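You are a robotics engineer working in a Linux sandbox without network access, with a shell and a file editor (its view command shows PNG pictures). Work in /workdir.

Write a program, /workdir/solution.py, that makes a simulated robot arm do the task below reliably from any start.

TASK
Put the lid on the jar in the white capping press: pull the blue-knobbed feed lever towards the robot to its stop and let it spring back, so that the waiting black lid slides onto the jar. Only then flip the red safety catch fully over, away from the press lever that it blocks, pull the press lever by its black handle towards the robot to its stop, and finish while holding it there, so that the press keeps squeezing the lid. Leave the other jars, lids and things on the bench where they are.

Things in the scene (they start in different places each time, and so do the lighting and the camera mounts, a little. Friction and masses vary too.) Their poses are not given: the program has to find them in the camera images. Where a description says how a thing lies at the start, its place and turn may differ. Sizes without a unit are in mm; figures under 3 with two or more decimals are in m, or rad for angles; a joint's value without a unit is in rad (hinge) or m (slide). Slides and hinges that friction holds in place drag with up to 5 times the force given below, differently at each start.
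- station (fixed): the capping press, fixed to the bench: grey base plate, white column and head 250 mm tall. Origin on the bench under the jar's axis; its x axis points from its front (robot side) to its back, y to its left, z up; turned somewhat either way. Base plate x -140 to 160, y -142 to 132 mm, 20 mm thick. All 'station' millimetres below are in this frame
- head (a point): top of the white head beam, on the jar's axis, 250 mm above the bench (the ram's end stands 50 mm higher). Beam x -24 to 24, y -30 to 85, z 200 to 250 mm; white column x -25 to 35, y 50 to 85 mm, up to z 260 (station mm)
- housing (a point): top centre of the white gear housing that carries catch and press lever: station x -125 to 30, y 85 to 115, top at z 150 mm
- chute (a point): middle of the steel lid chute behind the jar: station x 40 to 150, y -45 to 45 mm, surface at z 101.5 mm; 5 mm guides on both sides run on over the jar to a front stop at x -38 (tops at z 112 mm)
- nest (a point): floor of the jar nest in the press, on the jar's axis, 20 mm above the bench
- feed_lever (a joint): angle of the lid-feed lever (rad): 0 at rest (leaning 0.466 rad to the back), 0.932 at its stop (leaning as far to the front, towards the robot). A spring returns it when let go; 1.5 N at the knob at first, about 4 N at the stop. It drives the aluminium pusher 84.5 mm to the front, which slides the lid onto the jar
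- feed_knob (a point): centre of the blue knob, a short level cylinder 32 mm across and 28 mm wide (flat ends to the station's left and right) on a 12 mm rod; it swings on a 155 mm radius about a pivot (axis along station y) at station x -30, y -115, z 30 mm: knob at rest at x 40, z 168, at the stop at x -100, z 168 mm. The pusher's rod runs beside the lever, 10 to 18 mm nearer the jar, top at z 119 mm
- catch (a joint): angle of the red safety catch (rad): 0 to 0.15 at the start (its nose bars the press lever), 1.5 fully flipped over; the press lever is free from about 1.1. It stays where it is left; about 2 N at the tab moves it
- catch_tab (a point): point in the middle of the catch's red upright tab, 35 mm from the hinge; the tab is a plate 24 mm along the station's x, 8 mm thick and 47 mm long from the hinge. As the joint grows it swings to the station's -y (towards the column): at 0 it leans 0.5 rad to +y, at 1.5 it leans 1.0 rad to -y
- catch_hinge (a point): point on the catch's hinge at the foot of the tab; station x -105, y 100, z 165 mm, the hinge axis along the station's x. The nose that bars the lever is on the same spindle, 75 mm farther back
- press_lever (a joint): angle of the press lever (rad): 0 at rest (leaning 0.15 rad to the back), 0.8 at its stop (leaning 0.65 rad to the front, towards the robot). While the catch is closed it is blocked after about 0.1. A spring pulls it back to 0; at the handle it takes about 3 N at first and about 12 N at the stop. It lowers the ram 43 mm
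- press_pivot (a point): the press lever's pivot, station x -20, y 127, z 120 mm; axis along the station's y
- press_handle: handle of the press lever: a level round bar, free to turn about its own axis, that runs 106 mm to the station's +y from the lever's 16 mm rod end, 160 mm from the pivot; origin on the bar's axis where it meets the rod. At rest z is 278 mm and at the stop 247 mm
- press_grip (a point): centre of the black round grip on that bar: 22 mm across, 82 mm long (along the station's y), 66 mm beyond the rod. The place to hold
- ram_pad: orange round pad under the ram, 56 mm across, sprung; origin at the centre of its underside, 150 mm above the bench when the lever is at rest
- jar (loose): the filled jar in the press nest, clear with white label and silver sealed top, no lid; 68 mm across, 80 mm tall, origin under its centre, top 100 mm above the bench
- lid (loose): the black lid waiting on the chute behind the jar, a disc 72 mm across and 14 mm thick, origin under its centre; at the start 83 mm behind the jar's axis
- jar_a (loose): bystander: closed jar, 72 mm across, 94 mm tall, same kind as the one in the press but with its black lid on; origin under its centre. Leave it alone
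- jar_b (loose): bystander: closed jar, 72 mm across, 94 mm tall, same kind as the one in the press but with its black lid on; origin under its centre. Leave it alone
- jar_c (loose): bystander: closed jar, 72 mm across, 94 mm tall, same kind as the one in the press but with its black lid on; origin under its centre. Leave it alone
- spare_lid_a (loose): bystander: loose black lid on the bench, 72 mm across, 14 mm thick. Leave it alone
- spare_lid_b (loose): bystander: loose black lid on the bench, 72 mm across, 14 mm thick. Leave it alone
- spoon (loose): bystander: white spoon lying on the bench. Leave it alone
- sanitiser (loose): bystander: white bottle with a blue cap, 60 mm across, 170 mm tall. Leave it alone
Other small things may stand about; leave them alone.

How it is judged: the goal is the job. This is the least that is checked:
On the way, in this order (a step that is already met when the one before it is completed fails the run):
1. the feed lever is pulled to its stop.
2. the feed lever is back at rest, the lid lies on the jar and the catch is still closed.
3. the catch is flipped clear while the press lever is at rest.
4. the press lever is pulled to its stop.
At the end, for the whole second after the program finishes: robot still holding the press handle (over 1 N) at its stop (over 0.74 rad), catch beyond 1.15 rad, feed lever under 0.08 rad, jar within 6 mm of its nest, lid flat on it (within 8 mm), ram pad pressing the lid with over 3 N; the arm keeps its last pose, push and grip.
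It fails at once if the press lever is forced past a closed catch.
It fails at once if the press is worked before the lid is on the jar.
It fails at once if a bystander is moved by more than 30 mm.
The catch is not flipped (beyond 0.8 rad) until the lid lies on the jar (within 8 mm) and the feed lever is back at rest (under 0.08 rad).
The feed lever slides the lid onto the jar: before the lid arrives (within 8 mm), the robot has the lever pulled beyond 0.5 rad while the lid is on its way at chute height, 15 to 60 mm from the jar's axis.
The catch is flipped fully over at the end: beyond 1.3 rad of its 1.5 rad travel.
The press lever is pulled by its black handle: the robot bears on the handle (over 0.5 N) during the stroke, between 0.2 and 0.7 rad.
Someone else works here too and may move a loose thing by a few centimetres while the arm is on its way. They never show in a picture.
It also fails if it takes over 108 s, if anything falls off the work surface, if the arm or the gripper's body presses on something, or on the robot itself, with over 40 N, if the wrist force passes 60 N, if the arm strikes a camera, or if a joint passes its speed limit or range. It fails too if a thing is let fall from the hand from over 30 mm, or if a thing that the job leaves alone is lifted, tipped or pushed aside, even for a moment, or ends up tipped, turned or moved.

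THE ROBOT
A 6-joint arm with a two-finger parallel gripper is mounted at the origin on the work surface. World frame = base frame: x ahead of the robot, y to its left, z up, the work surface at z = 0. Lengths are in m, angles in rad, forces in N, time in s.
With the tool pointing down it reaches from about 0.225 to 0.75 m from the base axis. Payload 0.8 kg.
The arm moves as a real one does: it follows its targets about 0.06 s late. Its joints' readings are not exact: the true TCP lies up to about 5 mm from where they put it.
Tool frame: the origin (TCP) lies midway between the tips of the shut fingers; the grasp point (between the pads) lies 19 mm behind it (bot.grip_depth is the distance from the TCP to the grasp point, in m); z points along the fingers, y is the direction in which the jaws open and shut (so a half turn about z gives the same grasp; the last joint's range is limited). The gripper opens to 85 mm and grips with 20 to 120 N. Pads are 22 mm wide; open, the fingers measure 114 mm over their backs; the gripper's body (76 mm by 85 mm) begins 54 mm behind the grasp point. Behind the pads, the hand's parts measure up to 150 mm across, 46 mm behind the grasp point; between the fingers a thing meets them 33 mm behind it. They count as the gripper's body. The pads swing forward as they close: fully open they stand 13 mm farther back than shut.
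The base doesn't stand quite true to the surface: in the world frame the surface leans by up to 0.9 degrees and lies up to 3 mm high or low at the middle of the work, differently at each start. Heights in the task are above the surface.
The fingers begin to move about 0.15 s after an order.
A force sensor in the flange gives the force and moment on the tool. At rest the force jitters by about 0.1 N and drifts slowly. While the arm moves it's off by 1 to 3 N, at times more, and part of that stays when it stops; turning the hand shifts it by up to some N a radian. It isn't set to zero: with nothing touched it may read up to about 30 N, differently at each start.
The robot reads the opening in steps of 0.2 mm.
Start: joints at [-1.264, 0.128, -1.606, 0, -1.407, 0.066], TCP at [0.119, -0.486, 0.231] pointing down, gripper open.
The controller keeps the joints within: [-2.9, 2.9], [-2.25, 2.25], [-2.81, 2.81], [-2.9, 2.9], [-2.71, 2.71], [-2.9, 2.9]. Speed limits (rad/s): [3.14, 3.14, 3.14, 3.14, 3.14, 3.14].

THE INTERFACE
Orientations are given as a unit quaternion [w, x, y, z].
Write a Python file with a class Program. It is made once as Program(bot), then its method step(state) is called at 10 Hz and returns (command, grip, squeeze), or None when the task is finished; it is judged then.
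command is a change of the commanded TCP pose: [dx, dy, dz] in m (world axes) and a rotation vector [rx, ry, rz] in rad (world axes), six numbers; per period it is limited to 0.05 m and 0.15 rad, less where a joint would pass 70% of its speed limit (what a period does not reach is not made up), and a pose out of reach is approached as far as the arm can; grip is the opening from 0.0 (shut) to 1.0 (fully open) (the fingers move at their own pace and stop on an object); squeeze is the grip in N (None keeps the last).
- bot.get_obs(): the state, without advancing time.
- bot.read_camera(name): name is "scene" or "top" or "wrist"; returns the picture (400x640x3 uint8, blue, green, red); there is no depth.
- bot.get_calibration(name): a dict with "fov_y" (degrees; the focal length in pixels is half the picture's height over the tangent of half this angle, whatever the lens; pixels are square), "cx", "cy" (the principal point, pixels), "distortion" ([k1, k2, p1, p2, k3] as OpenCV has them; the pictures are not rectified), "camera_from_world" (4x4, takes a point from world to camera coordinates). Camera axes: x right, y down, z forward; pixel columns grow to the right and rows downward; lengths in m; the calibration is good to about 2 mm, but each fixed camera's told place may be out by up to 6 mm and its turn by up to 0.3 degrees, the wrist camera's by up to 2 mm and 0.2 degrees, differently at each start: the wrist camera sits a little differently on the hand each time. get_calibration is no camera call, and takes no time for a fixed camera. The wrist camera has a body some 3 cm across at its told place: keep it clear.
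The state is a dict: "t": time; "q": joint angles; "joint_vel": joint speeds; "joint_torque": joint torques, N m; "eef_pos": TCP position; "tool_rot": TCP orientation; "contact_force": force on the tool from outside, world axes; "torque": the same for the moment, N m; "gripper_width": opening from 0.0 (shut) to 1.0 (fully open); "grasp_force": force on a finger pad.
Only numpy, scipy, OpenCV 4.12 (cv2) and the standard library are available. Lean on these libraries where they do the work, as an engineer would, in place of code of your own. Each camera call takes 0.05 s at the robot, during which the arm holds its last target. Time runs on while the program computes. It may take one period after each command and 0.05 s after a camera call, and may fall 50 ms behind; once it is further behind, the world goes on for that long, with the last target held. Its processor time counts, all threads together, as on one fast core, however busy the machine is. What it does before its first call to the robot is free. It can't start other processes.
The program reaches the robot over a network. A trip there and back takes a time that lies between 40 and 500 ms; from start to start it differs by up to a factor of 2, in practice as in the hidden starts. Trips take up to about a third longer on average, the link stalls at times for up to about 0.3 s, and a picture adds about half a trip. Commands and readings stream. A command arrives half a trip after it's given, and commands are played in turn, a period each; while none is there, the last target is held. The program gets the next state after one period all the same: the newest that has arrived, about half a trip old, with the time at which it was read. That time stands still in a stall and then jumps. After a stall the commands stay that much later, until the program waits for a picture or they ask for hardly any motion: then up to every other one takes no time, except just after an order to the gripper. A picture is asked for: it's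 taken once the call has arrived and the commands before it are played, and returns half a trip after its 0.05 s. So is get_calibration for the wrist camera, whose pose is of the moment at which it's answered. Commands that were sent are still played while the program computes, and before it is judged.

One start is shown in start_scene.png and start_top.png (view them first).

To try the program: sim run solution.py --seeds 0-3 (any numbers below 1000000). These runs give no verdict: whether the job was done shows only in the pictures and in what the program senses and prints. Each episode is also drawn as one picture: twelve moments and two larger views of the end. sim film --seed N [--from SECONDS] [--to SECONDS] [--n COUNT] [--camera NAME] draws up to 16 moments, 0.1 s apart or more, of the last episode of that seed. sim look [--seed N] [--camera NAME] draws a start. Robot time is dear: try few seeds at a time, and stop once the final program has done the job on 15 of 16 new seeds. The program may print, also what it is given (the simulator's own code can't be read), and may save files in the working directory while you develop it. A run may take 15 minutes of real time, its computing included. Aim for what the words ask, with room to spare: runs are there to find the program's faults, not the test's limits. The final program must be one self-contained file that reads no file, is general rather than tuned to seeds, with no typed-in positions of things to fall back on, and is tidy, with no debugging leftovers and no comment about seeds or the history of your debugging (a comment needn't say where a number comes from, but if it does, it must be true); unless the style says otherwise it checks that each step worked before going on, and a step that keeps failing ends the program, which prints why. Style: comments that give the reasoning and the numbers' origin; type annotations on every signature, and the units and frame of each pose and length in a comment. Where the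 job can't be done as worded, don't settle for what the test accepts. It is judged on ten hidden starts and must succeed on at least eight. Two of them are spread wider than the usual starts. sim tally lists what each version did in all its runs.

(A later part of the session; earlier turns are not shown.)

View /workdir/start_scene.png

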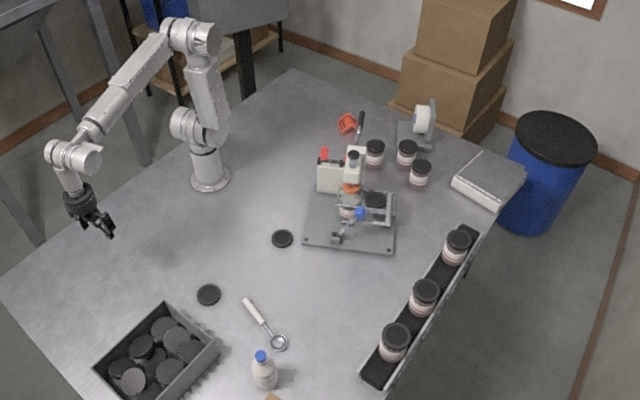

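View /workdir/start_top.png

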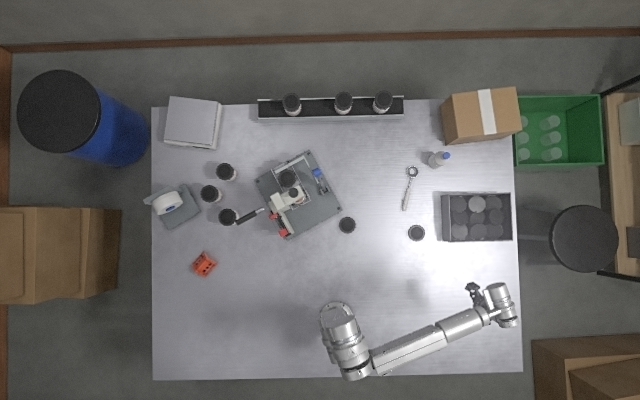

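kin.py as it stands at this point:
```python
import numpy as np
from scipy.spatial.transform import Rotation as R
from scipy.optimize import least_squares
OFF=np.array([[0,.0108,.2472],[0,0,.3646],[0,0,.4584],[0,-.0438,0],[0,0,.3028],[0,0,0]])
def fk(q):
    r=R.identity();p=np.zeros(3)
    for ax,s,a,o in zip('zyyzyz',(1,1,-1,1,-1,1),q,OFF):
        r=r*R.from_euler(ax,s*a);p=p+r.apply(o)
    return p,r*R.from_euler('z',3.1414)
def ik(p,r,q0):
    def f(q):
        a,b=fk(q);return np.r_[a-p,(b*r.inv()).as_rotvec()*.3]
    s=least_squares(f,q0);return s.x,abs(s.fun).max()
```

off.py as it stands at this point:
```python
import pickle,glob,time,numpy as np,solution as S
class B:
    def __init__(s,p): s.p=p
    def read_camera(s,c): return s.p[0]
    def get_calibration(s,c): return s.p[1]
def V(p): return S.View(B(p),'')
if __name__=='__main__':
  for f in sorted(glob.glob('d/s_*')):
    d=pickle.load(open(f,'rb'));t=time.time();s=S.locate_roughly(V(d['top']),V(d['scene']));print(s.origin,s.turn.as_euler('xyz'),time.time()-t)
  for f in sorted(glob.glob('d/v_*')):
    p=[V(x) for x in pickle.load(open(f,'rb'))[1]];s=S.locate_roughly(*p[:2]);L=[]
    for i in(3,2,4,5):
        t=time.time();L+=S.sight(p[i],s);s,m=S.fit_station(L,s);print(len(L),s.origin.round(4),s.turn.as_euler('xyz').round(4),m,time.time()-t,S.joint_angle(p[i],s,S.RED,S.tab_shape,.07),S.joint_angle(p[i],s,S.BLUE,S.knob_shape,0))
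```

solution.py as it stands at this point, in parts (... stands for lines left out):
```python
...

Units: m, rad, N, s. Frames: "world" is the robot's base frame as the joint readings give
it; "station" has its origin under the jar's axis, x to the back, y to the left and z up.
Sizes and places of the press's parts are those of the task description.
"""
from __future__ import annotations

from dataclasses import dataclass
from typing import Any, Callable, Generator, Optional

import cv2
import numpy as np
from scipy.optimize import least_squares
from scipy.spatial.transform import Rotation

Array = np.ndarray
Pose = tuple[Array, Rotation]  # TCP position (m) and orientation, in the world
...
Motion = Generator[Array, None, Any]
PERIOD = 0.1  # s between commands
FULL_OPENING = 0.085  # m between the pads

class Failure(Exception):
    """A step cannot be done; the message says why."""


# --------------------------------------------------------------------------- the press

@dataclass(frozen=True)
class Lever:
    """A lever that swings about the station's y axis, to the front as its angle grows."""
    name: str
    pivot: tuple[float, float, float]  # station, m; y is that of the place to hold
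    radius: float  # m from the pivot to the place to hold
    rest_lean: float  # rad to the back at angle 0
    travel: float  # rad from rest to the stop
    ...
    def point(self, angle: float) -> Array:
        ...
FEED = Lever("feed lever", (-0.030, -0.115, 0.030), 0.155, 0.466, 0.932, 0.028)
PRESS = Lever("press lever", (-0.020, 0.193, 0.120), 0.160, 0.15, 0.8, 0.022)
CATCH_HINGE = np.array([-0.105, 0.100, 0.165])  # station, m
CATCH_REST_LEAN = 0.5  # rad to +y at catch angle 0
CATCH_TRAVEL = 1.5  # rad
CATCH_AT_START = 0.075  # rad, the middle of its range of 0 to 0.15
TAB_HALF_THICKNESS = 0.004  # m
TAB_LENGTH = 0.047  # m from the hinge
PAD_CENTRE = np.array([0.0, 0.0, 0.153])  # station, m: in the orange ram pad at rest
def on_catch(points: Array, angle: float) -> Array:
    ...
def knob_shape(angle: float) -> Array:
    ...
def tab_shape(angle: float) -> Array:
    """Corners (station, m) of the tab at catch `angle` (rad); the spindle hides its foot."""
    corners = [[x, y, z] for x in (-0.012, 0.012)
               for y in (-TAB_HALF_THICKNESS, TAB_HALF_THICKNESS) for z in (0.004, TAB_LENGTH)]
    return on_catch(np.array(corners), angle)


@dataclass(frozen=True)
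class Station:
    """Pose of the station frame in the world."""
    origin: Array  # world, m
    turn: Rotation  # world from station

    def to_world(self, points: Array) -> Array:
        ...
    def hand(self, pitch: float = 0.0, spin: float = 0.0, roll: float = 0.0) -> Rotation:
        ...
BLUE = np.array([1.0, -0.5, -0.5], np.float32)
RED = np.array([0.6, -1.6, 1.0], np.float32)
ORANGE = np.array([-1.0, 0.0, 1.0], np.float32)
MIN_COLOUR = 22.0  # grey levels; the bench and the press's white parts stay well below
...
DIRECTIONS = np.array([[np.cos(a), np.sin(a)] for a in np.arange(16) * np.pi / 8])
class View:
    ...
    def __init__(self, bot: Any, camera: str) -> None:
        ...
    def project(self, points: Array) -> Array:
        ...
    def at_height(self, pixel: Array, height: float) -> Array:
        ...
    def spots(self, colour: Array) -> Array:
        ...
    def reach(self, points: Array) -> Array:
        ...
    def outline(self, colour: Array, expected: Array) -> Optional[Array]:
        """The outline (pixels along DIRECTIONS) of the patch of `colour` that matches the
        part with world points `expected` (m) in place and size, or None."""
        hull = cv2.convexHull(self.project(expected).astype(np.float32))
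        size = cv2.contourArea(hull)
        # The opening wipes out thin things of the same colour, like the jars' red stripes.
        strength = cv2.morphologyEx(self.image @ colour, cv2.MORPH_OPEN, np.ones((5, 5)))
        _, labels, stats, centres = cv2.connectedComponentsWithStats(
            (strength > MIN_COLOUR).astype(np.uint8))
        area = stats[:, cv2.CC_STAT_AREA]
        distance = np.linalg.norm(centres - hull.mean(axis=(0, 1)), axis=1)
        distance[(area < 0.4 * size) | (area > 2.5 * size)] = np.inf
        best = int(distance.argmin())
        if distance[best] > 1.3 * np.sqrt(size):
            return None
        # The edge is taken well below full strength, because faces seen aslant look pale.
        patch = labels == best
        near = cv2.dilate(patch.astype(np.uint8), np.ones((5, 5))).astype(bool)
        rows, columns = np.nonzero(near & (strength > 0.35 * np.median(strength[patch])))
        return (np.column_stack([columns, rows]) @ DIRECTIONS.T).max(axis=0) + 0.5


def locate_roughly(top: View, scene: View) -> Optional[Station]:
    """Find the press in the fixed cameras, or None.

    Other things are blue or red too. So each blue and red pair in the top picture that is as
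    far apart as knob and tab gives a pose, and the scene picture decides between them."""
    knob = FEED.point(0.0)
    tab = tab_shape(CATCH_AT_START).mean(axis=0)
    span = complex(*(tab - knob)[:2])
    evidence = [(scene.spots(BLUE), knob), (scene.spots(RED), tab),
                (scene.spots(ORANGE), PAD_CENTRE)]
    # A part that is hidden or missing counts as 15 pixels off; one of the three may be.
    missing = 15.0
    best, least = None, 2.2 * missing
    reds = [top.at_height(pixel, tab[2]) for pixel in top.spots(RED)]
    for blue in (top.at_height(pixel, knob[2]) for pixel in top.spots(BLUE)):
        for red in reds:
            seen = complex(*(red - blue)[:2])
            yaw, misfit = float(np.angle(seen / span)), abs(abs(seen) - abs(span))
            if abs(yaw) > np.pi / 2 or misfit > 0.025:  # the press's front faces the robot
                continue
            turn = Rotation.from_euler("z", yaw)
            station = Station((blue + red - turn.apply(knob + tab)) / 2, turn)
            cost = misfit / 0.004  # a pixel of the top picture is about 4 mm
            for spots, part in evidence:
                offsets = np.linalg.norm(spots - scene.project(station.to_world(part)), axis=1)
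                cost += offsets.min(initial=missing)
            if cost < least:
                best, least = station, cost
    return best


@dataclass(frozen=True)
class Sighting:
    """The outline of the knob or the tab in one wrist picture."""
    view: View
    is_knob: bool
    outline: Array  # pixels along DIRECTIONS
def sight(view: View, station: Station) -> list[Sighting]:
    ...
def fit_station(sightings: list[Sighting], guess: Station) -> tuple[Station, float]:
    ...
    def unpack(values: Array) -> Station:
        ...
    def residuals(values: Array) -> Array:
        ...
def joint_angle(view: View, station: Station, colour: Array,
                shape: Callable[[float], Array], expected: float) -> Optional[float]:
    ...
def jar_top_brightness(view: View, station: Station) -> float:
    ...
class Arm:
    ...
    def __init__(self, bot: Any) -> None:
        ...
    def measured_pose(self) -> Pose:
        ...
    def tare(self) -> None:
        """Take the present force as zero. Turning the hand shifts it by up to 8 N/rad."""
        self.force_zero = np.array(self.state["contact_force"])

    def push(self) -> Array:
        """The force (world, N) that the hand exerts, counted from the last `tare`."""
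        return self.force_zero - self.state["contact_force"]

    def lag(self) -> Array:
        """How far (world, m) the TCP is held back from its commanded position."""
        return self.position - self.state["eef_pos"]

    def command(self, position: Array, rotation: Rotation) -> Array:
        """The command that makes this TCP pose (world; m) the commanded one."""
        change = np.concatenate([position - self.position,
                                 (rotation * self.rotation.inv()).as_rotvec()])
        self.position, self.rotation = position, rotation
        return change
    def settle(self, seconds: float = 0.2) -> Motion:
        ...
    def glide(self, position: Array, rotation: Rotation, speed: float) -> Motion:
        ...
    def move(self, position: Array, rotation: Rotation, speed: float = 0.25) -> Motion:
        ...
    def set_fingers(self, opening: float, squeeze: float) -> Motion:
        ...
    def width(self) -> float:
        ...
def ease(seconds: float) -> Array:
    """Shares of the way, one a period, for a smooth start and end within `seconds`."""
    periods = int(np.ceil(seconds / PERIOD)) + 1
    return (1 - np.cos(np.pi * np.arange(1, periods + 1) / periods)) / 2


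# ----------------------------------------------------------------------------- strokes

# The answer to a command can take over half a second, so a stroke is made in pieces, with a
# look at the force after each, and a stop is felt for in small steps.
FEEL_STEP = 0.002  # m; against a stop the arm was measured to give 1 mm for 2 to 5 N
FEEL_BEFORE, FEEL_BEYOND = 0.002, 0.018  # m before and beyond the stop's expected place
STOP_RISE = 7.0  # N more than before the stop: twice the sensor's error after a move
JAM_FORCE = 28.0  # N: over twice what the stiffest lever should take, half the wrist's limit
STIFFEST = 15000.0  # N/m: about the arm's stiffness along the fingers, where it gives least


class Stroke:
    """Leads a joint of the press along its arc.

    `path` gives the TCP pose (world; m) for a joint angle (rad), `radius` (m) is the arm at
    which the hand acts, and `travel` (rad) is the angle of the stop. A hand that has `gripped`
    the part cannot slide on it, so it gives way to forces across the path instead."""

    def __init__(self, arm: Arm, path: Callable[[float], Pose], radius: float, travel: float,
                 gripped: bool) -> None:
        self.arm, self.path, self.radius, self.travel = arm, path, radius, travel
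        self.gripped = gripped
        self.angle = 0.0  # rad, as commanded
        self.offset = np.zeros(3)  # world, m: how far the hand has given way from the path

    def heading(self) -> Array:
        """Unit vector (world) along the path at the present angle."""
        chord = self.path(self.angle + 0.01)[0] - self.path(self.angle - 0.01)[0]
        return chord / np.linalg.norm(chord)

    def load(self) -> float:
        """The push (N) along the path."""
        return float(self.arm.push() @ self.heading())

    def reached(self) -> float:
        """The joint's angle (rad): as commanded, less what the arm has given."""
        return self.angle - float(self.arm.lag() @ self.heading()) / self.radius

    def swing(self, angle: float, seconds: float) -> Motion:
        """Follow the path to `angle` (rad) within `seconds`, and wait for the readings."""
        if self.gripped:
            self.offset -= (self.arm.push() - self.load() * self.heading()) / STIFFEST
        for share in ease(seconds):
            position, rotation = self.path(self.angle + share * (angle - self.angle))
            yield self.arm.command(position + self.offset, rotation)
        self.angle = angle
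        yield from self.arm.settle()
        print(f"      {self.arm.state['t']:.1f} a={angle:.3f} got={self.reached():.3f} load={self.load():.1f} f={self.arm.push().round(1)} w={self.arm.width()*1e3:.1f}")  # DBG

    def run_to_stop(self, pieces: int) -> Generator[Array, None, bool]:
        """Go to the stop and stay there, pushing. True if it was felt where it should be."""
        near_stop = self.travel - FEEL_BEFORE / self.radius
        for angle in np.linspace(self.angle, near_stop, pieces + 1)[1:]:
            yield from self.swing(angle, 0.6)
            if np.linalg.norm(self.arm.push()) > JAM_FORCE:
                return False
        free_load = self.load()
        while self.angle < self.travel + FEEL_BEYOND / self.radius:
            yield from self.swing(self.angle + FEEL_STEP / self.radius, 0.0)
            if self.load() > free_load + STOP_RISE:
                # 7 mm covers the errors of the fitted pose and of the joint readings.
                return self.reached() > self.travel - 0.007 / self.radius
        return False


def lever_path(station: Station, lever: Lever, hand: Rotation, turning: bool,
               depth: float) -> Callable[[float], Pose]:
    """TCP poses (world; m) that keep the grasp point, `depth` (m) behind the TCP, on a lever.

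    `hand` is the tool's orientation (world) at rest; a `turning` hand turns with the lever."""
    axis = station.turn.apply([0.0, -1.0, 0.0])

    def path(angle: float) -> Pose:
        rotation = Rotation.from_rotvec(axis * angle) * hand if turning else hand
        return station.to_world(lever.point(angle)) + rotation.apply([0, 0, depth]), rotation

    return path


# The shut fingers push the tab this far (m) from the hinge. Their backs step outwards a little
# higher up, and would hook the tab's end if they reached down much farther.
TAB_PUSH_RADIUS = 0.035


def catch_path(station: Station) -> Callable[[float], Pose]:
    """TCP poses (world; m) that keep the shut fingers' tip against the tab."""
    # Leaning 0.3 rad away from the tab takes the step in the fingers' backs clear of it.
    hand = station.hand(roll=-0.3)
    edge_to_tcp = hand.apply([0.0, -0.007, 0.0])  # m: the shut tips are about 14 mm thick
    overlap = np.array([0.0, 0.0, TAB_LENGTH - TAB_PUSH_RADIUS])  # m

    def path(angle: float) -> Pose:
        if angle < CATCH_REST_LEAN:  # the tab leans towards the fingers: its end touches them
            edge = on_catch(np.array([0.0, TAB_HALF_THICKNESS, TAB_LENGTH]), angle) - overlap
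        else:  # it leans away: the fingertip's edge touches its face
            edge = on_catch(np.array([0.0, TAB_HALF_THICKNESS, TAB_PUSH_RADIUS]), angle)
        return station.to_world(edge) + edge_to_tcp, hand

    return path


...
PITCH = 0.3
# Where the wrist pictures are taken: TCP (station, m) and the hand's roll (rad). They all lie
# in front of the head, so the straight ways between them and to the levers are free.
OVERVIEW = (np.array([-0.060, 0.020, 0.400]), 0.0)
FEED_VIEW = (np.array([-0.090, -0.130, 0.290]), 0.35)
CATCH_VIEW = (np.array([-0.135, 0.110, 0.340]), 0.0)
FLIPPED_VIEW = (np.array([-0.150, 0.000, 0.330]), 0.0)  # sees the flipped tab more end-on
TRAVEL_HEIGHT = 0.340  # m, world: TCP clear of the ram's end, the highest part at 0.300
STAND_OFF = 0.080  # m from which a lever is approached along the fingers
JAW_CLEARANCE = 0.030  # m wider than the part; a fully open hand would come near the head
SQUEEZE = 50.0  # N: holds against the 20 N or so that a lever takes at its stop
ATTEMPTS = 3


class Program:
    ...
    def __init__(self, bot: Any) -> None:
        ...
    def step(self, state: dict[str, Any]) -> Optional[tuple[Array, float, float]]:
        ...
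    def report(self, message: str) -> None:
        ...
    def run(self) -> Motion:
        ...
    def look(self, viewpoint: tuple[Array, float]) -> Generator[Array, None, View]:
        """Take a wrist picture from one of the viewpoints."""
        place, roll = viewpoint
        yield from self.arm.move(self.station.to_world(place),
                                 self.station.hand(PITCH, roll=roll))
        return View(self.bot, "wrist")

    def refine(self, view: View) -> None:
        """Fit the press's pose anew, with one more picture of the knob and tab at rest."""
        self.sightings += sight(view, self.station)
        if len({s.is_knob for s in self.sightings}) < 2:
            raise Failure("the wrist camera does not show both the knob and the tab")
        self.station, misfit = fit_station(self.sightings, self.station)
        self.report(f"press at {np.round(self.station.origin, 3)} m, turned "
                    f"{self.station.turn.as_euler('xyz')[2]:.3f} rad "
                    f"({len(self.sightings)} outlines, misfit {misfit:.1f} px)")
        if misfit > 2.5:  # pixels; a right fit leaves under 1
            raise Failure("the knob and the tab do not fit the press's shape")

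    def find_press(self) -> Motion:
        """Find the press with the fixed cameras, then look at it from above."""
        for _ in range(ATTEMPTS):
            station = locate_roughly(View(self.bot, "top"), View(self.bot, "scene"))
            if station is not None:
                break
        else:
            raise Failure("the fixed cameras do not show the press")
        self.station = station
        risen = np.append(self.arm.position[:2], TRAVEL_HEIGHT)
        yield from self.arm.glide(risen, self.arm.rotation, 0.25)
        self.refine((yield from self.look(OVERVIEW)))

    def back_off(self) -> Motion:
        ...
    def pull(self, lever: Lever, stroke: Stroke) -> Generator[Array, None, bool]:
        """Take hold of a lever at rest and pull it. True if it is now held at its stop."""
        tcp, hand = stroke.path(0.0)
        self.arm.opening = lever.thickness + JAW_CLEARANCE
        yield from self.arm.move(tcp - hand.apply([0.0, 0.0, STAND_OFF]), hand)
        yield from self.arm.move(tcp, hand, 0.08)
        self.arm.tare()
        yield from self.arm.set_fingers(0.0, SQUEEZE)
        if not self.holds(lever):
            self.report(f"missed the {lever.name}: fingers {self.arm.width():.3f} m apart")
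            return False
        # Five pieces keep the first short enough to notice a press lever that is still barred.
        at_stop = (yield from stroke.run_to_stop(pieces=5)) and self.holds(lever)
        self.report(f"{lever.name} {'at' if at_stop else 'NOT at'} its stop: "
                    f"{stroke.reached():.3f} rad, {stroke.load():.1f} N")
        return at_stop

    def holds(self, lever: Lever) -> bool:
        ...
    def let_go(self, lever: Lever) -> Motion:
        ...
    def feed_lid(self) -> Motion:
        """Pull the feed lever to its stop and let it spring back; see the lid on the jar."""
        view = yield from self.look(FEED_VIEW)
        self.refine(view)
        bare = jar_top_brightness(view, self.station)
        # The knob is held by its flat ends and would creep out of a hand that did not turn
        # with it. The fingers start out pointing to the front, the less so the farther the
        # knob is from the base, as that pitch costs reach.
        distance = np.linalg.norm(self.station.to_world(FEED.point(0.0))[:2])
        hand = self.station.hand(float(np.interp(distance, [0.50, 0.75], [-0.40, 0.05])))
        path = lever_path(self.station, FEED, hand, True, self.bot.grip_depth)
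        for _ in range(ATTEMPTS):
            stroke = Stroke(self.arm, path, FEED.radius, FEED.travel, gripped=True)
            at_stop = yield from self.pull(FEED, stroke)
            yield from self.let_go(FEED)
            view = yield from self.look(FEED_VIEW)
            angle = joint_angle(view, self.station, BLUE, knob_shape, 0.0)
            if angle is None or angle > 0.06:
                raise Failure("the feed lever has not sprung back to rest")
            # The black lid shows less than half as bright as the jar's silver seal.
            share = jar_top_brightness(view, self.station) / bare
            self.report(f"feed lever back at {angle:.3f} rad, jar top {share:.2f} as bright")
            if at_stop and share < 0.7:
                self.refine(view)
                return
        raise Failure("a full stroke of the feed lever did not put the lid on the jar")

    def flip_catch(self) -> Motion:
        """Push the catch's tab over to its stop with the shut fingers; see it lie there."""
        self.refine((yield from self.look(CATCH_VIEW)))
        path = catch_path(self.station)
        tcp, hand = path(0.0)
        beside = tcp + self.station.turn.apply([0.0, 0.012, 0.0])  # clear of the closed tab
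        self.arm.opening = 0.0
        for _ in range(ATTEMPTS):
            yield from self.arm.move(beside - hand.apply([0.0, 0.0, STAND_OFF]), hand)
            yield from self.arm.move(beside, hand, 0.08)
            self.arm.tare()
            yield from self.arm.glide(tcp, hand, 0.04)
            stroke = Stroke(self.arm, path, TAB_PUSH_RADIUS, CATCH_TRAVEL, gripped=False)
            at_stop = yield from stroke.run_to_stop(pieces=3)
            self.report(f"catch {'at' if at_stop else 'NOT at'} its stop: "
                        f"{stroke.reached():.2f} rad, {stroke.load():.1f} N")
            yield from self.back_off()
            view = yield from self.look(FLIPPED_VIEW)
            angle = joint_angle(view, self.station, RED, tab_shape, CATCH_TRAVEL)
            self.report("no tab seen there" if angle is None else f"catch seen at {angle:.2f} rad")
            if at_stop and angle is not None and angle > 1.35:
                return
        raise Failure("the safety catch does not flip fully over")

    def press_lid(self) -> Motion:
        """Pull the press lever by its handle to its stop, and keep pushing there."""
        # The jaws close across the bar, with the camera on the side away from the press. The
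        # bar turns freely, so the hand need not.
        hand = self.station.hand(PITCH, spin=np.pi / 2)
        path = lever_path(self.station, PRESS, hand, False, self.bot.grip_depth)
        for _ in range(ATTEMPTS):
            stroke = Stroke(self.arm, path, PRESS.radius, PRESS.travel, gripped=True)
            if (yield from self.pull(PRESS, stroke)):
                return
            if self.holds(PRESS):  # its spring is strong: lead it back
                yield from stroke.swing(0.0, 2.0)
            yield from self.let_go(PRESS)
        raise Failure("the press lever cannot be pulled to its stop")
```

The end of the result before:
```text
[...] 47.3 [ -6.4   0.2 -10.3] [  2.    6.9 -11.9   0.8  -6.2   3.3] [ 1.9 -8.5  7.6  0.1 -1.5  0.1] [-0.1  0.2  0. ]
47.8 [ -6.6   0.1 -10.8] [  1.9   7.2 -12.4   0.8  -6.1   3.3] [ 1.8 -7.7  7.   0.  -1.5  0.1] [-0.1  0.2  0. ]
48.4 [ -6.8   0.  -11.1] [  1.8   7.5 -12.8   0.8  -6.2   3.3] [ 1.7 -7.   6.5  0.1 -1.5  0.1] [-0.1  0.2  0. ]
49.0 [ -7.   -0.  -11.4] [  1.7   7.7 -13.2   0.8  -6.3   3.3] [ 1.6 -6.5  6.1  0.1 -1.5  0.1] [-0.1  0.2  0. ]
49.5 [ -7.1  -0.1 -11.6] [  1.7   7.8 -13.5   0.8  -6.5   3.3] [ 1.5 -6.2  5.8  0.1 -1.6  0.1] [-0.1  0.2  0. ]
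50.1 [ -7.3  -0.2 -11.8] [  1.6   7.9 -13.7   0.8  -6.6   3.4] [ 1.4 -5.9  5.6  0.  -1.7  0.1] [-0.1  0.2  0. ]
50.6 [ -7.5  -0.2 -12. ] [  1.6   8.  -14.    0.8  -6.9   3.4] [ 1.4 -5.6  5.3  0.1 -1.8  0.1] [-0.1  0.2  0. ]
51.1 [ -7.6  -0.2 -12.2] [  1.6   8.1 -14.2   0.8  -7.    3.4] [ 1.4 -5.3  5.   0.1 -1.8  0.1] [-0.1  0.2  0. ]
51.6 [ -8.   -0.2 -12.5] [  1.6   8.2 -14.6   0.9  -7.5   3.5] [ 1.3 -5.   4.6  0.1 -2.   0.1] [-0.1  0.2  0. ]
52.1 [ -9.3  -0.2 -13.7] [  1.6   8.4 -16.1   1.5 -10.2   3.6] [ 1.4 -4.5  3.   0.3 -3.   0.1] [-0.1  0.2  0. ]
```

```bash
cd /workdir; python3 - <<'E'
s=open('solution.py').read()
def rep(a,b):
    global s
    assert s.count(a)==1,a
    s=s.replace(a,b)
a=s.index('# The answer to a command can take');b=s.index('def lever_path')
s=s[:a]+'''# The answer to a command can take over half a second, so a stroke is made in pieces, with a
# look at the force after each, and a stop is felt for in small steps.
FEEL_STEP = 0.002  # m; against a stop the arm was measured to give 1 mm for 1.5 to 5 N
FEEL_BEFORE = 0.005  # m before the stop's expected place at which the small steps begin
STOP_TOLERANCE = 0.010  # m either way: covers the errors of wrist camera and joint readings
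STOP_RISE = 6.0  # N within four steps; the press lever's spring adds about 2 N over as many
JAM_FORCE = 30.0  # N: over twice what the stiffest lever should take, half the wrist's limit
STIFFEST = 15000.0  # N/m: a high estimate for the arm, so that giving way never overshoots


class Stroke:
    """Leads a joint of the press along its arc.

    `path` gives the TCP pose (world; m) for a joint angle (rad), `radius` (m) is the arm at
    which the hand acts, and `travel` (rad) is the angle of the stop."""

    def __init__(self, arm: Arm, path: Callable[[float], Pose], radius: float,
                 travel: float) -> None:
        self.arm, self.path, self.radius, self.travel = arm, path, radius, travel
        self.angle = 0.0  # rad, as commanded
        self.gripped = False
        self.anchor = np.zeros(3)  # world, m: from the path to where the part really is
        self.relief = np.zeros(3)  # world, m: how far the hand has given way across the path

    def take_hold(self) -> None:
        """Note that the fingers have closed on the part, and so have drawn the hand onto it.
        From now on the hand cannot slide, and gives way to forces across the path instead."""
        self.gripped = True
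        self.anchor = self.arm.measured_pose()[0] - self.path(self.angle)[0]

    def heading(self) -> Array:
        """Unit vector (world) along the path at the present angle."""
        chord = self.path(self.angle + 0.01)[0] - self.path(self.angle - 0.01)[0]
        return chord / np.linalg.norm(chord)

    def load(self) -> float:
        """The push (N) along the path."""
        return float(self.arm.push() @ self.heading())

    def reached(self) -> float:
        """The joint's angle (rad) by the measured TCP, which under load trails the command."""
        ahead = self.arm.measured_pose()[0] - self.anchor - self.path(self.angle)[0]
        return self.angle + float(ahead @ self.heading()) / self.radius

    def to_go(self) -> float:
        """The way (m) that is left to the stop's expected place."""
        return (self.travel - self.reached()) * self.radius

    def swing(self, angle: float, seconds: float) -> Motion:
        """Follow the path to `angle` (rad) within `seconds`, and wait for the readings."""
        if self.gripped:
            self.relief -= (self.arm.push() - self.load() * self.heading()) / STIFFEST
        for share in ease(seconds):
            position, rotation = self.path(self.angle + share * (angle - self.angle))
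            yield self.arm.command(position + self.anchor + self.relief, rotation)
        self.angle = angle
        yield from self.arm.settle()
        print(f"      {self.arm.state['t']:.1f} a={angle:.3f} got={self.reached():.3f} load={self.load():.1f} f={self.arm.push().round(1)} w={self.arm.width()*1e3:.1f}")  # DBG

    def jammed(self) -> bool:
        """Whether the hand pushes harder than any part of the job needs."""
        return bool(np.linalg.norm(self.arm.push()) > JAM_FORCE)

    def run_to_stop(self, pieces: int) -> Generator[Array, None, bool]:
        """Go to the stop and stay there, pushing. True if it was felt where it should be."""
        near_stop = self.travel - FEEL_BEFORE / self.radius
        for angle in np.linspace(self.angle, near_stop, pieces + 1)[1:]:
            yield from self.swing(angle, 0.6)
            if self.jammed():
                return False
        loads = [self.load()]
        while self.to_go() > -STOP_TOLERANCE and not self.jammed():
            way = max(FEEL_STEP, self.to_go() - FEEL_BEFORE)  # makes up for trailing
            yield from self.swing(self.angle + way / self.radius, way / 0.04 - PERIOD / 2)
            loads.append(self.load())
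            if loads[-1] > min(loads[-5:]) + STOP_RISE and self.to_go() < STOP_TOLERANCE:
                return True
        return False


'''+s[b:]
rep("way / 0.04 - PERIOD / 2)","(way - FEEL_STEP) / 0.04)")
rep(", gripped=True)\n            at_stop",")\n            at_stop")
rep(", gripped=True)",")");rep(", gripped=False)",")")
rep('''        # Five pieces keep the first short enough to notice a press lever that is still barred.
''','''        stroke.take_hold()
''')
rep('''    def lag(self) -> Array:
        """How far (world, m) the TCP is held back from its commanded position."""
        return self.position - self.state["eef_pos"]

''','')
open('solution.py','w').write(s)
E
cat > reach.py <<'E'
import numpy as np,itertools,solution as S
from kin import *
lim=np.array([2.9,2.25,2.81,2.9,2.71,2.9])
def ikf(p,r,q):
    q=q.copy()
    for _ in range(25):
        M=np.eye(3);pp=np.zeros(3);A=[];O=[]
        for ax,s,a,o in zip('zyyzyz',(1,1,-1,1,-1,1),q,OFF):
            c,n=np.cos(s*a),np.sin(s*a)
            A.append(s*M[:,2 if ax=='z' else 1]);O.append(pp)
            M=M@(np.array([[c,-n,0],[n,c,0],[0,0,1]]) if ax=='z' else np.array([[c,0,n],[0,1,0],[-n,0,c]]));pp=pp+M@o
        e=np.r_[p-pp,(r*R.from_matrix(M@np.diag([-1,-1,1])).inv()).as_rotvec()]
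        if abs(e).max()<1e-4:return q,0
        A=np.array(A);J=np.c_[np.cross(A,pp-np.array(O)),A].T;q+=np.linalg.solve(J.T@J+1e-5*np.eye(6),J.T@e).clip(-.3,.3)
    return q,1
for x,y,yaw in itertools.product((.44,.52,.62,.68),(-.15,.05,.22),(-.7,0,.7)):
    st=S.Station(np.array([x,y,0]),R.from_euler('z',yaw));q=np.array([-1.264,.128,-1.606,0,-1.407,.066]);p,r=fk(q);out={}
    def go(n,P):
        global q,p,r
        for p,r in P:
            q2,bad=ikf(p,r,q)
            if bad or (abs(q2)>lim).any(): out[n]='REACH' if bad else f'LIM{(abs(q2)-lim).argmax()+1}'
            elif abs(q2-q).max()>.22 and n not in out: out[n]=f'fast{abs(q2-q).argmax()+1}:{abs(q2-q).max():.2f}'
            q=q2
    def mv(n,p1,r1,v=.25):
        t=(r1*r.inv()).as_rotvec();go(n,[(p+s*(p1-p),R.from_rotvec(s*t)*r) for s in S.ease(max(np.linalg.norm(p1-p)/v,np.linalg.norm(t)/.8))])
    def look(n,v): mv(n,st.to_world(v[0]),st.hand(S.PITCH,roll=v[1]))
    def stroke(n,path,tr,k):
        a,h=path(0);mv(n+'pre',a-h.apply([0,0,.08]),h);mv(n+'in',a,h,.08)
        go(n,[path(tr*(i+s)/k) for i in range(k) for s in S.ease(.6)]);mv(n+'out',p+r.apply([0,0,-.08]),r,.15)
    mv('up',np.r_[p[:2],.34],r);look('ov',S.OVERVIEW);look('fv',S.FEED_VIEW)
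    d=np.linalg.norm(st.to_world(S.FEED.point(0))[:2])
    stroke('feed',S.lever_path(st,S.FEED,st.hand(np.interp(d,[.5,.75],[-.4,.05])),True,.0187),.95,5)
    look('fv2',S.FEED_VIEW);look('cv',S.CATCH_VIEW);stroke('catch',S.catch_path(st),1.6,3);look('fl',S.FLIPPED_VIEW)
    stroke('press',S.lever_path(st,S.PRESS,st.hand(S.PITCH,np.pi/2),False,.0187),.85,5)
    print(x,y,yaw,out)
E
python3 reach.py
```

```bash
cd /workdir; rm pics/look_*; for s in $(seq 100 123); do sim look --seed $s --camera top; done > looks.txt; cat > l.py <<'E'
from off import *
import cv2
cal=pickle.load(open(sorted(glob.glob('d/s_*'))[0],'rb'))['top'][1];I=[]
for l in open('looks.txt'):
    im=cv2.imread(l.split()[-1]);v=V((im,cal));k=S.FEED.point(0);t=S.tab_shape(.07).mean(0);sp=complex(*(t-k)[:2]);c=[]
    for b in v.spots(S.BLUE):
        for r in v.spots(S.RED):
            B_,R_=v.at_height(b,k[2]),v.at_height(r,t[2]);se=complex(*(R_-B_)[:2]);y=np.angle(se/sp)
            if abs(y)<1.57 and abs(abs(se)-abs(sp))<.025:
                c.append((*((B_+R_-S.Rotation.from_euler('z',y).apply(k+t))/2)[:2],y,abs(se)-abs(sp)))
    print(np.round(c,3).tolist());I.append(im[70:330,150:470])
cv2.imwrite('m.png',np.vstack([np.hstack(I[i:i+6]) for i in range(0,24,6)]))
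E
python3 l.py
```

View /workdir/m.png

```text
0.44 -0.15 -0.7 {}
0.44 -0.15 0 {}
0.44 -0.15 0.7 {}
0.44 0.05 -0.7 {}
0.44 0.05 0 {}
0.44 0.05 0.7 {}
0.44 0.22 -0.7 {}
0.44 0.22 0 {}
0.44 0.22 0.7 {}
0.52 -0.15 -0.7 {}
0.52 -0.15 0 {}
0.52 -0.15 0.7 {}
0.52 0.05 -0.7 {}
0.52 0.05 0 {}
0.52 0.05 0.7 {}
0.52 0.22 -0.7 {'catchpre': 'REACH'}
0.52 0.22 0 {}
0.52 0.22 0.7 {}
0.62 -0.15 -0.7 {'fv2': 'fast4:0.22'}
0.62 -0.15 0 {}
0.62 -0.15 0.7 {'fv': 'REACH', 'feedpre': 'REACH', 'fv2': 'REACH', 'cv': 'REACH'}
0.62 0.05 -0.7 {'catchpre': 'fast3:0.22'}
0.62 0.05 0 {}
0.62 0.05 0.7 {}
0.62 0.22 -0.7 {'catchpre': 'REACH', 'catchin': 'REACH', 'catch': 'REACH', 'catchout': 'REACH', 'fl': 'REACH', 'presspre': 'REACH', 'pressin': 'REACH', 'press': 'REACH', 'pressout': 'REACH'}
0.62 0.22 0 {'fv2': 'fast4:0.23'}
0.62 0.22 0.7 {}
0.68 -0.15 -0.7 {'fv2': 'fast4:0.26', 'catchpre': 'REACH', 'catchin': 'REACH'}
0.68 -0.15 0 {}
0.68 -0.15 0.7 {'fv': 'REACH', 'feedpre': 'REACH', 'feedin': 'REACH', 'feed': 'REACH', 'fv2': 'REACH', 'cv': 'REACH'}
0.68 0.05 -0.7 {'catchpre': 'REACH', 'catchin': 'REACH', 'catch': 'REACH', 'catchout': 'REACH', 'fl': 'fast3:0.29', 'presspre': 'REACH', 'pressin': 'REACH', 'press': 'REACH'}
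0.68 0.05 0 {'feed': 'fast6:0.29'}
0.68 0.05 0.7 {}
0.68 0.22 -0.7 {'cv': 'REACH', 'catchpre': 'REACH', 'catchin': 'REACH', 'catch': 'REACH', 'catchout': 'REACH', 'fl': 'REACH', 'presspre': 'REACH', 'pressin': 'REACH', 'press': 'REACH', 'pressout': 'REACH'}
0.68 0.22 0 {'feed': 'fast4:0.26', 'fv2': 'fast4:0.28'}
0.68 0.22 0.7 {'feedpre': 'REACH', 'feedin': 'REACH', 'feed': 'LIM2', 'feedout': 'LIM2', 'fv2': 'LIM2'}
```

```text
[[0.585, 0.174, 0.18, -0.001]]
[[0.613, 0.016, -0.248, 0.001]]
[[0.553, -0.056, -0.097, -0.006], [0.367, 0.6, 1.56, -0.009]]
[[0.584, 0.044, 0.455, 0.001], [0.396, 0.605, 1.566, -0.006]]
[[0.53, 0.032, 0.053, -0.002], [0.39, 0.61, 1.544, -0.005]]
[[0.506, 0.158, 0.185, 0.002], [0.393, 0.592, 1.519, -0.007]]
[[0.594, -0.103, 0.118, -0.003]]
[[0.55, -0.004, -0.007, -0.005], [0.394, 0.603, 1.552, -0.008]]
[[0.548, -0.025, -0.15, 0.002], [0.379, 0.597, 1.524, -0.006]]
[[0.525, 0.148, 0.124, -0.002]]
[[0.533, 0.081, 0.266, -0.0], [0.372, 0.58, 1.539, -0.008]]
[[0.551, 0.014, 0.158, -0.004], [0.368, 0.598, 1.562, -0.009]]
[[0.598, 0.092, 0.36, -0.001], [0.407, 0.598, 1.519, -0.009]]
[[0.548, -0.019, 0.099, -0.003], [0.377, 0.57, 1.539, -0.01]]
[[0.632, -0.035, -0.163, -0.023], [0.594, -0.033, 0.111, 0.003]]
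[[0.667, 0.021, -0.142, -0.023], [0.631, 0.023, 0.117, 0.004]]
[[0.521, 0.123, 0.207, 0.002]]
[[0.542, -0.093, -0.064, -0.003], [0.367, 0.589, 1.544, -0.008]]
[[0.656, -0.146, -0.202, -0.025], [0.62, -0.142, 0.062, 0.001]]
[[0.551, -0.004, -0.709, -0.024], [0.518, 0.017, -0.417, 0.002], [0.384, 0.579, 1.555, -0.006]]
[[0.621, -0.093, -0.13, -0.004], [0.374, 0.599, 1.563, -0.007]]
[[0.555, 0.032, -0.475, -0.001]]
[[0.563, 0.013, 0.07, -0.003]]
[[0.595, -0.087, -0.439, -0.006]]
```

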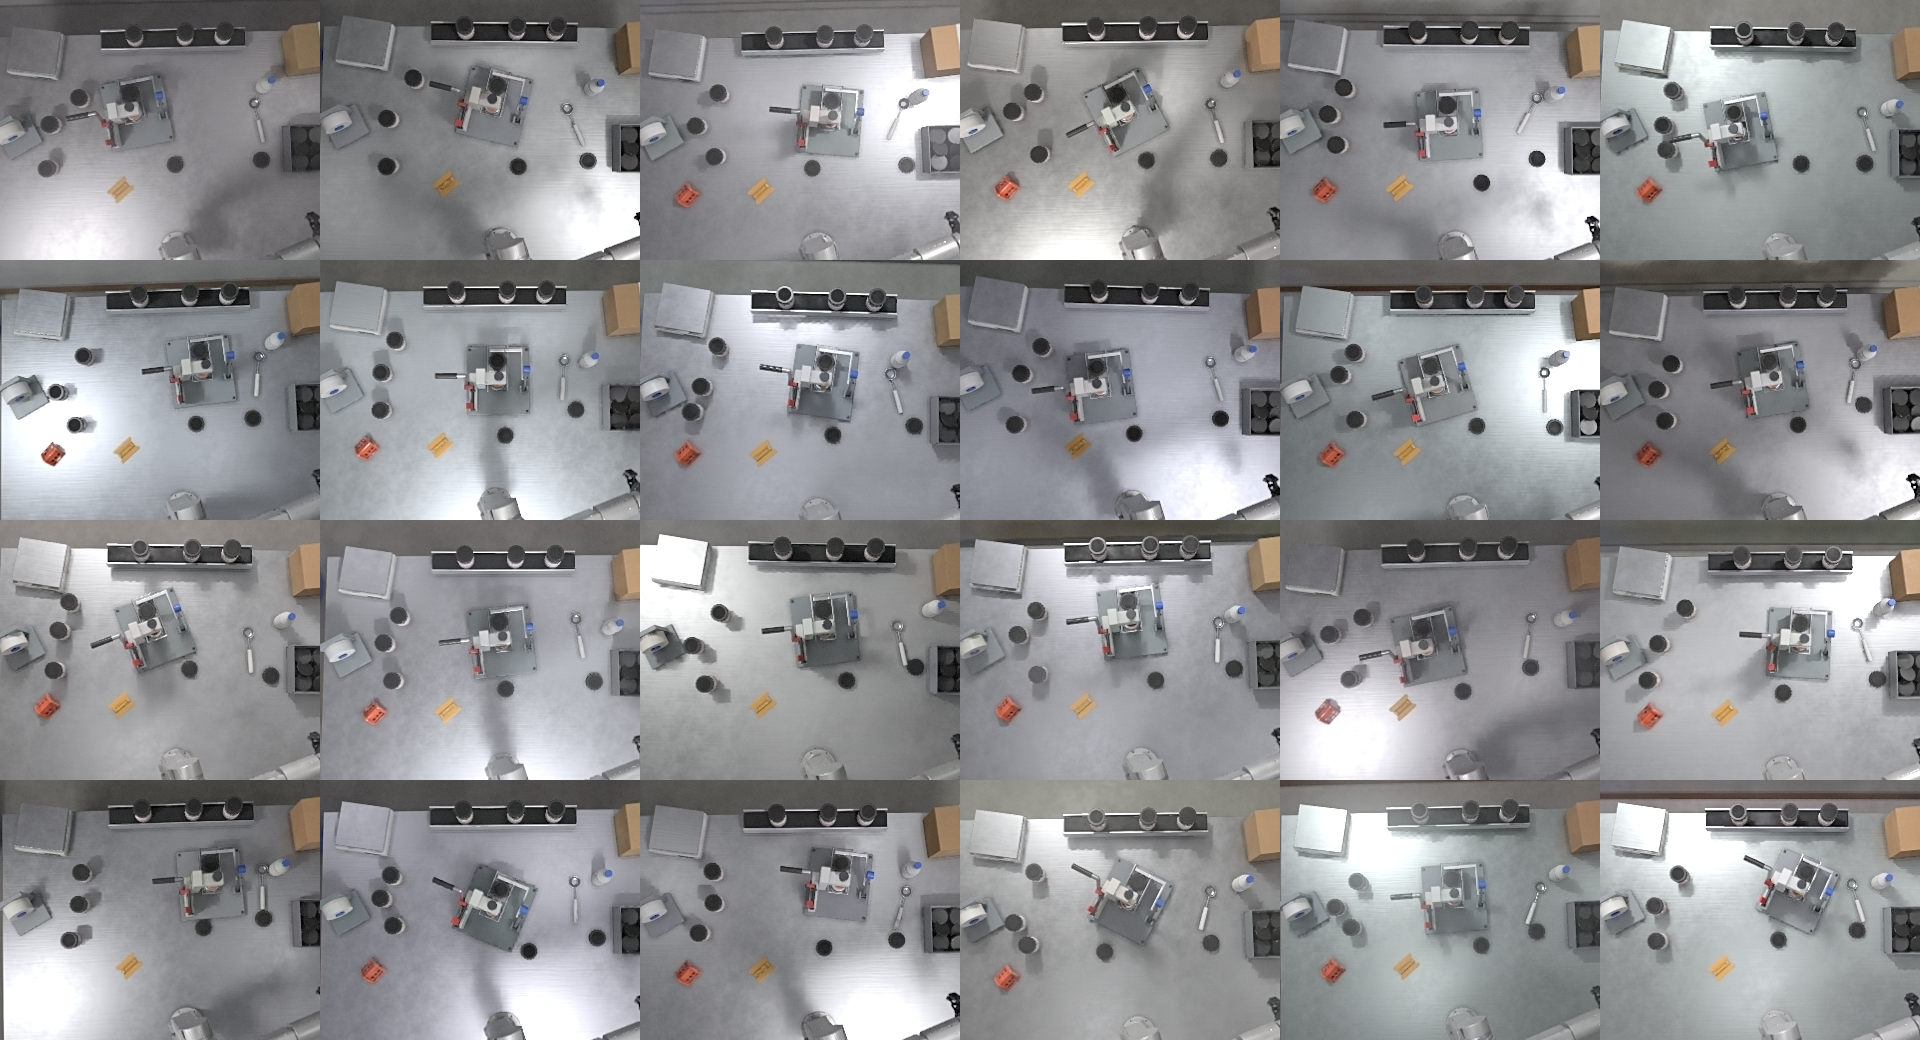

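```bash
cd /workdir; python3 - <<'E'
s=open('solution.py').read()
def rep(a,b):
    global s
    assert s.count(a)==1,a
    s=s.replace(a,b)
a=s.index('def locate_roughly');b=s.index('@dataclass(frozen=True)\nclass Sighting')
s=s[:a]+'''def locate_roughly(top: View, scene: View) -> Optional[Station]:
    """Find the press in the fixed cameras, or None.

    Other things are blue or red too. So every blue and red pair that is as far apart as knob
    and tab gives a pose, and the pose that agrees best with both pictures is taken."""
    knob = FEED.point(0.0)
    tab = tab_shape(CATCH_AT_START).mean(axis=0)
    span = complex(*(tab - knob)[:2])
    evidence = [(scene, scene.spots(ORANGE), PAD_CENTRE)]  # from above the head hides the pad
    candidates = []
    for view in (top, scene):
        blues, reds = view.spots(BLUE), view.spots(RED)
        evidence += [(view, blues, knob), (view, reds, tab)]
        for blue, red in product([view.at_height(pixel, knob[2]) for pixel in blues],
                                 [view.at_height(pixel, tab[2]) for pixel in reds]):
            seen = complex(*(red - blue)[:2])
            yaw = float(np.angle(seen / span))
            # The press's front faces the robot; 25 mm is about six pixels.
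            if abs(yaw) < np.pi / 2 and abs(abs(seen) - abs(span)) < 0.025:
                turn = Rotation.from_euler("z", yaw)
                candidates.append(Station((blue + red - turn.apply(knob + tab)) / 2, turn))
    missing = 15.0  # pixels off that a hidden part counts as; two of the five may be hidden

    def cost(station: Station) -> float:
        return sum(np.linalg.norm(spots - view.project(station.to_world(part)), axis=1)
                   .min(initial=missing) for view, spots, part in evidence)

    best = min(candidates, key=cost, default=None)
    return best if best is not None and cost(best) < 2.6 * missing else None


'''+s[b:]
rep("from dataclasses import dataclass\n","from dataclasses import dataclass\nfrom itertools import product\n")
rep('''        return (np.column_stack([columns, rows]) @ DIRECTIONS.T).max(axis=0) + 0.5
''','''        outline = (np.column_stack([columns, rows]) @ DIRECTIONS.T).max(axis=0) + 0.5
        # A patch that is partly hidden, or has merged with something behind, has wrong widths.
        excess = (outline - self.reach(expected)).reshape(2, -1).sum(axis=0)
        return outline if np.abs(excess).max() < 0.35 * np.sqrt(size) else None
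''')
rep('''        self.sightings += sight(view, self.station)
        if len({s.is_knob for s in self.sightings}) < 2:
            raise Failure("the wrist camera does not show both the knob and the tab")
''','''        self.sightings += sight(view, self.station)
        if len({s.is_knob for s in self.sightings}) < 2:
            return False
''')
rep('''    def refine(self, view: View) -> None:
        """Fit the press's pose anew, with one more picture of the knob and tab at rest."""''','''    def refine(self, view: View) -> bool:
        """Fit the press's pose anew, with one more picture of the knob and tab at rest.
        False as long as one of the two has not been seen in any picture."""''')
rep('''do not fit the press's shape")
''','''do not fit the press's shape")
        return True
''')
rep('''        self.refine((yield from self.look(OVERVIEW)))
''','''        for viewpoint in (OVERVIEW, CATCH_VIEW, FLIPPED_VIEW):  # all higher than the press
            if self.refine((yield from self.look(viewpoint))):
                return
        raise Failure("the wrist camera does not show both the knob and the tab")
''')
rep('''            view = yield from self.look(FLIPPED_VIEW)
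            angle = joint_angle(view, self.station, RED, tab_shape, CATCH_TRAVEL)
            self.report("no tab seen there" if angle is None else f"catch seen at {angle:.2f} rad")
            if at_stop and angle is not None and angle > 1.35:
                return
        raise Failure("the safety catch does not flip fully over")
''','''            if at_stop and (yield from self.see_catch_flipped()):
                return
        raise Failure("the safety catch does not flip fully over")

    def see_catch_flipped(self) -> Generator[Array, None, bool]:
        """Whether the tab is seen lying at its stop. A second viewpoint gets round glare."""
        for viewpoint in (FLIPPED_VIEW, CATCH_VIEW):
            view = yield from self.look(viewpoint)
            angle = joint_angle(view, self.station, RED, tab_shape, CATCH_TRAVEL)
            if angle is not None:
                self.report(f"catch seen at {angle:.2f} rad")
                return angle > CATCH_TRAVEL - 0.12  # the measure is good to about 0.1 rad
        self.report("the tab is not seen at its stop")
        return False
''')
rep('''    # Leaning 0.3 rad away from the tab takes the step in the fingers' backs clear of it.
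    hand = station.hand(roll=-0.3)''','''    # The roll leans the step in the fingers' backs clear of the tab. The pitch gains reach
    # and lifts the wrist camera away from the press handle.
    hand = station.hand(pitch=0.15, roll=-0.3)''')
rep("STAND_OFF = 0.080","STAND_OFF = 0.070")
open('solution.py','w').write(s)
r=open('reach.py').read()
r=r.replace("for x,y,yaw in itertools.product((.44,.52,.62,.68),(-.15,.05,.22),(-.7,0,.7)):\n","for rr,az,rel in itertools.product((.45,.6,.64,.68),(-.3,.35),(-.7,-.5,0,.5,.7)):\n    x,y,yaw=rr*np.cos(az),rr*np.sin(az),az+rel\n").replace("print(x,y,yaw,out)","print(rr,az,rel,out)").replace(".08]",".07]")
open('reach.py','w').write(r)
E
python3 reach.py | grep -v '{}'; cat > o2.py <<'E'
from off import *
np.set_printoptions(precision=3,suppress=True)
for f in sorted(glob.glob('d/r_*')):
    _,p,St=pickle.load(open(f,'rb'));p=[V(x) for x in p];t=time.time();s=S.locate_roughly(*p[:2]);t=time.time()-t
    st=S.Station(St[0],S.Rotation.from_quat(St[1]));ex=[]
    for v,ss in [(p[2],s)]+[(v,st) for v in p[3:]]:
        for n,c,P in(('K',S.BLUE,S.knob_shape(0)),('T',S.RED,S.tab_shape(.075)),('F',S.RED,S.tab_shape(1.5))):
            W=ss.to_world(P);o=v.outline(c,W)
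            if o is not None: ex.append(n+'%.2f'%(abs((o-v.reach(W)).reshape(2,-1).sum(0)).max()/S.cv2.contourArea(S.cv2.convexHull(v.project(W).astype(np.float32)))**.5))
        ex.append('|')
    print(s.origin-St[0],(s.turn*st.turn.inv()).as_rotvec()[2].round(3),round(t,3),*ex)
E
python3 o2.py
```

```text
0.64 -0.3 -0.5 {'fv2': 'fast6:0.22'}
0.64 0.35 -0.5 {'fv2': 'fast6:0.22'}
0.68 -0.3 -0.7 {'catchpre': 'fast3:0.23', 'presspre': 'REACH', 'pressin': 'REACH', 'press': 'REACH'}
0.68 -0.3 -0.5 {'fv2': 'fast4:0.24'}
0.68 -0.3 0 {'feed': 'fast6:0.24'}
0.68 0.35 -0.7 {'catchpre': 'fast3:0.23', 'presspre': 'REACH', 'pressin': 'REACH', 'press': 'REACH'}
0.68 0.35 -0.5 {'fv2': 'fast4:0.24'}
0.68 0.35 0 {'feed': 'fast6:0.24'}
[-0.     0.01   0.003] 0.014 0.007 K0.05 T0.12 F0.35 | K0.07 T0.08 | K0.08 T0.09 | K0.04 T0.07 | K0.03 F0.09 |
[-0.003  0.005  0.001] -0.004 0.007 K0.03 T0.09 F0.30 | K0.05 T0.06 | K0.07 T0.07 | K0.07 T0.07 | K0.07 T0.07 |
[-0.002 -0.002  0.002] 0.011 0.005 K0.03 T0.08 F0.34 | K0.12 T0.03 | K0.12 T0.07 | K0.03 T0.10 | K0.04 | K0.03 | K0.04 |
[-0.002  0.005  0.001] -0.003 0.005 K0.03 T0.09 F0.30 | K0.05 T0.06 | K0.05 T0.05 | K0.05 T0.09 | K0.05 F0.10 |
[-0.002 -0.002  0.002] 0.011 0.006 K0.03 T0.08 F0.34 | K0.12 T0.03 | K0.12 T0.07 | K0.03 T0.10 | K0.05 F0.11 |
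```

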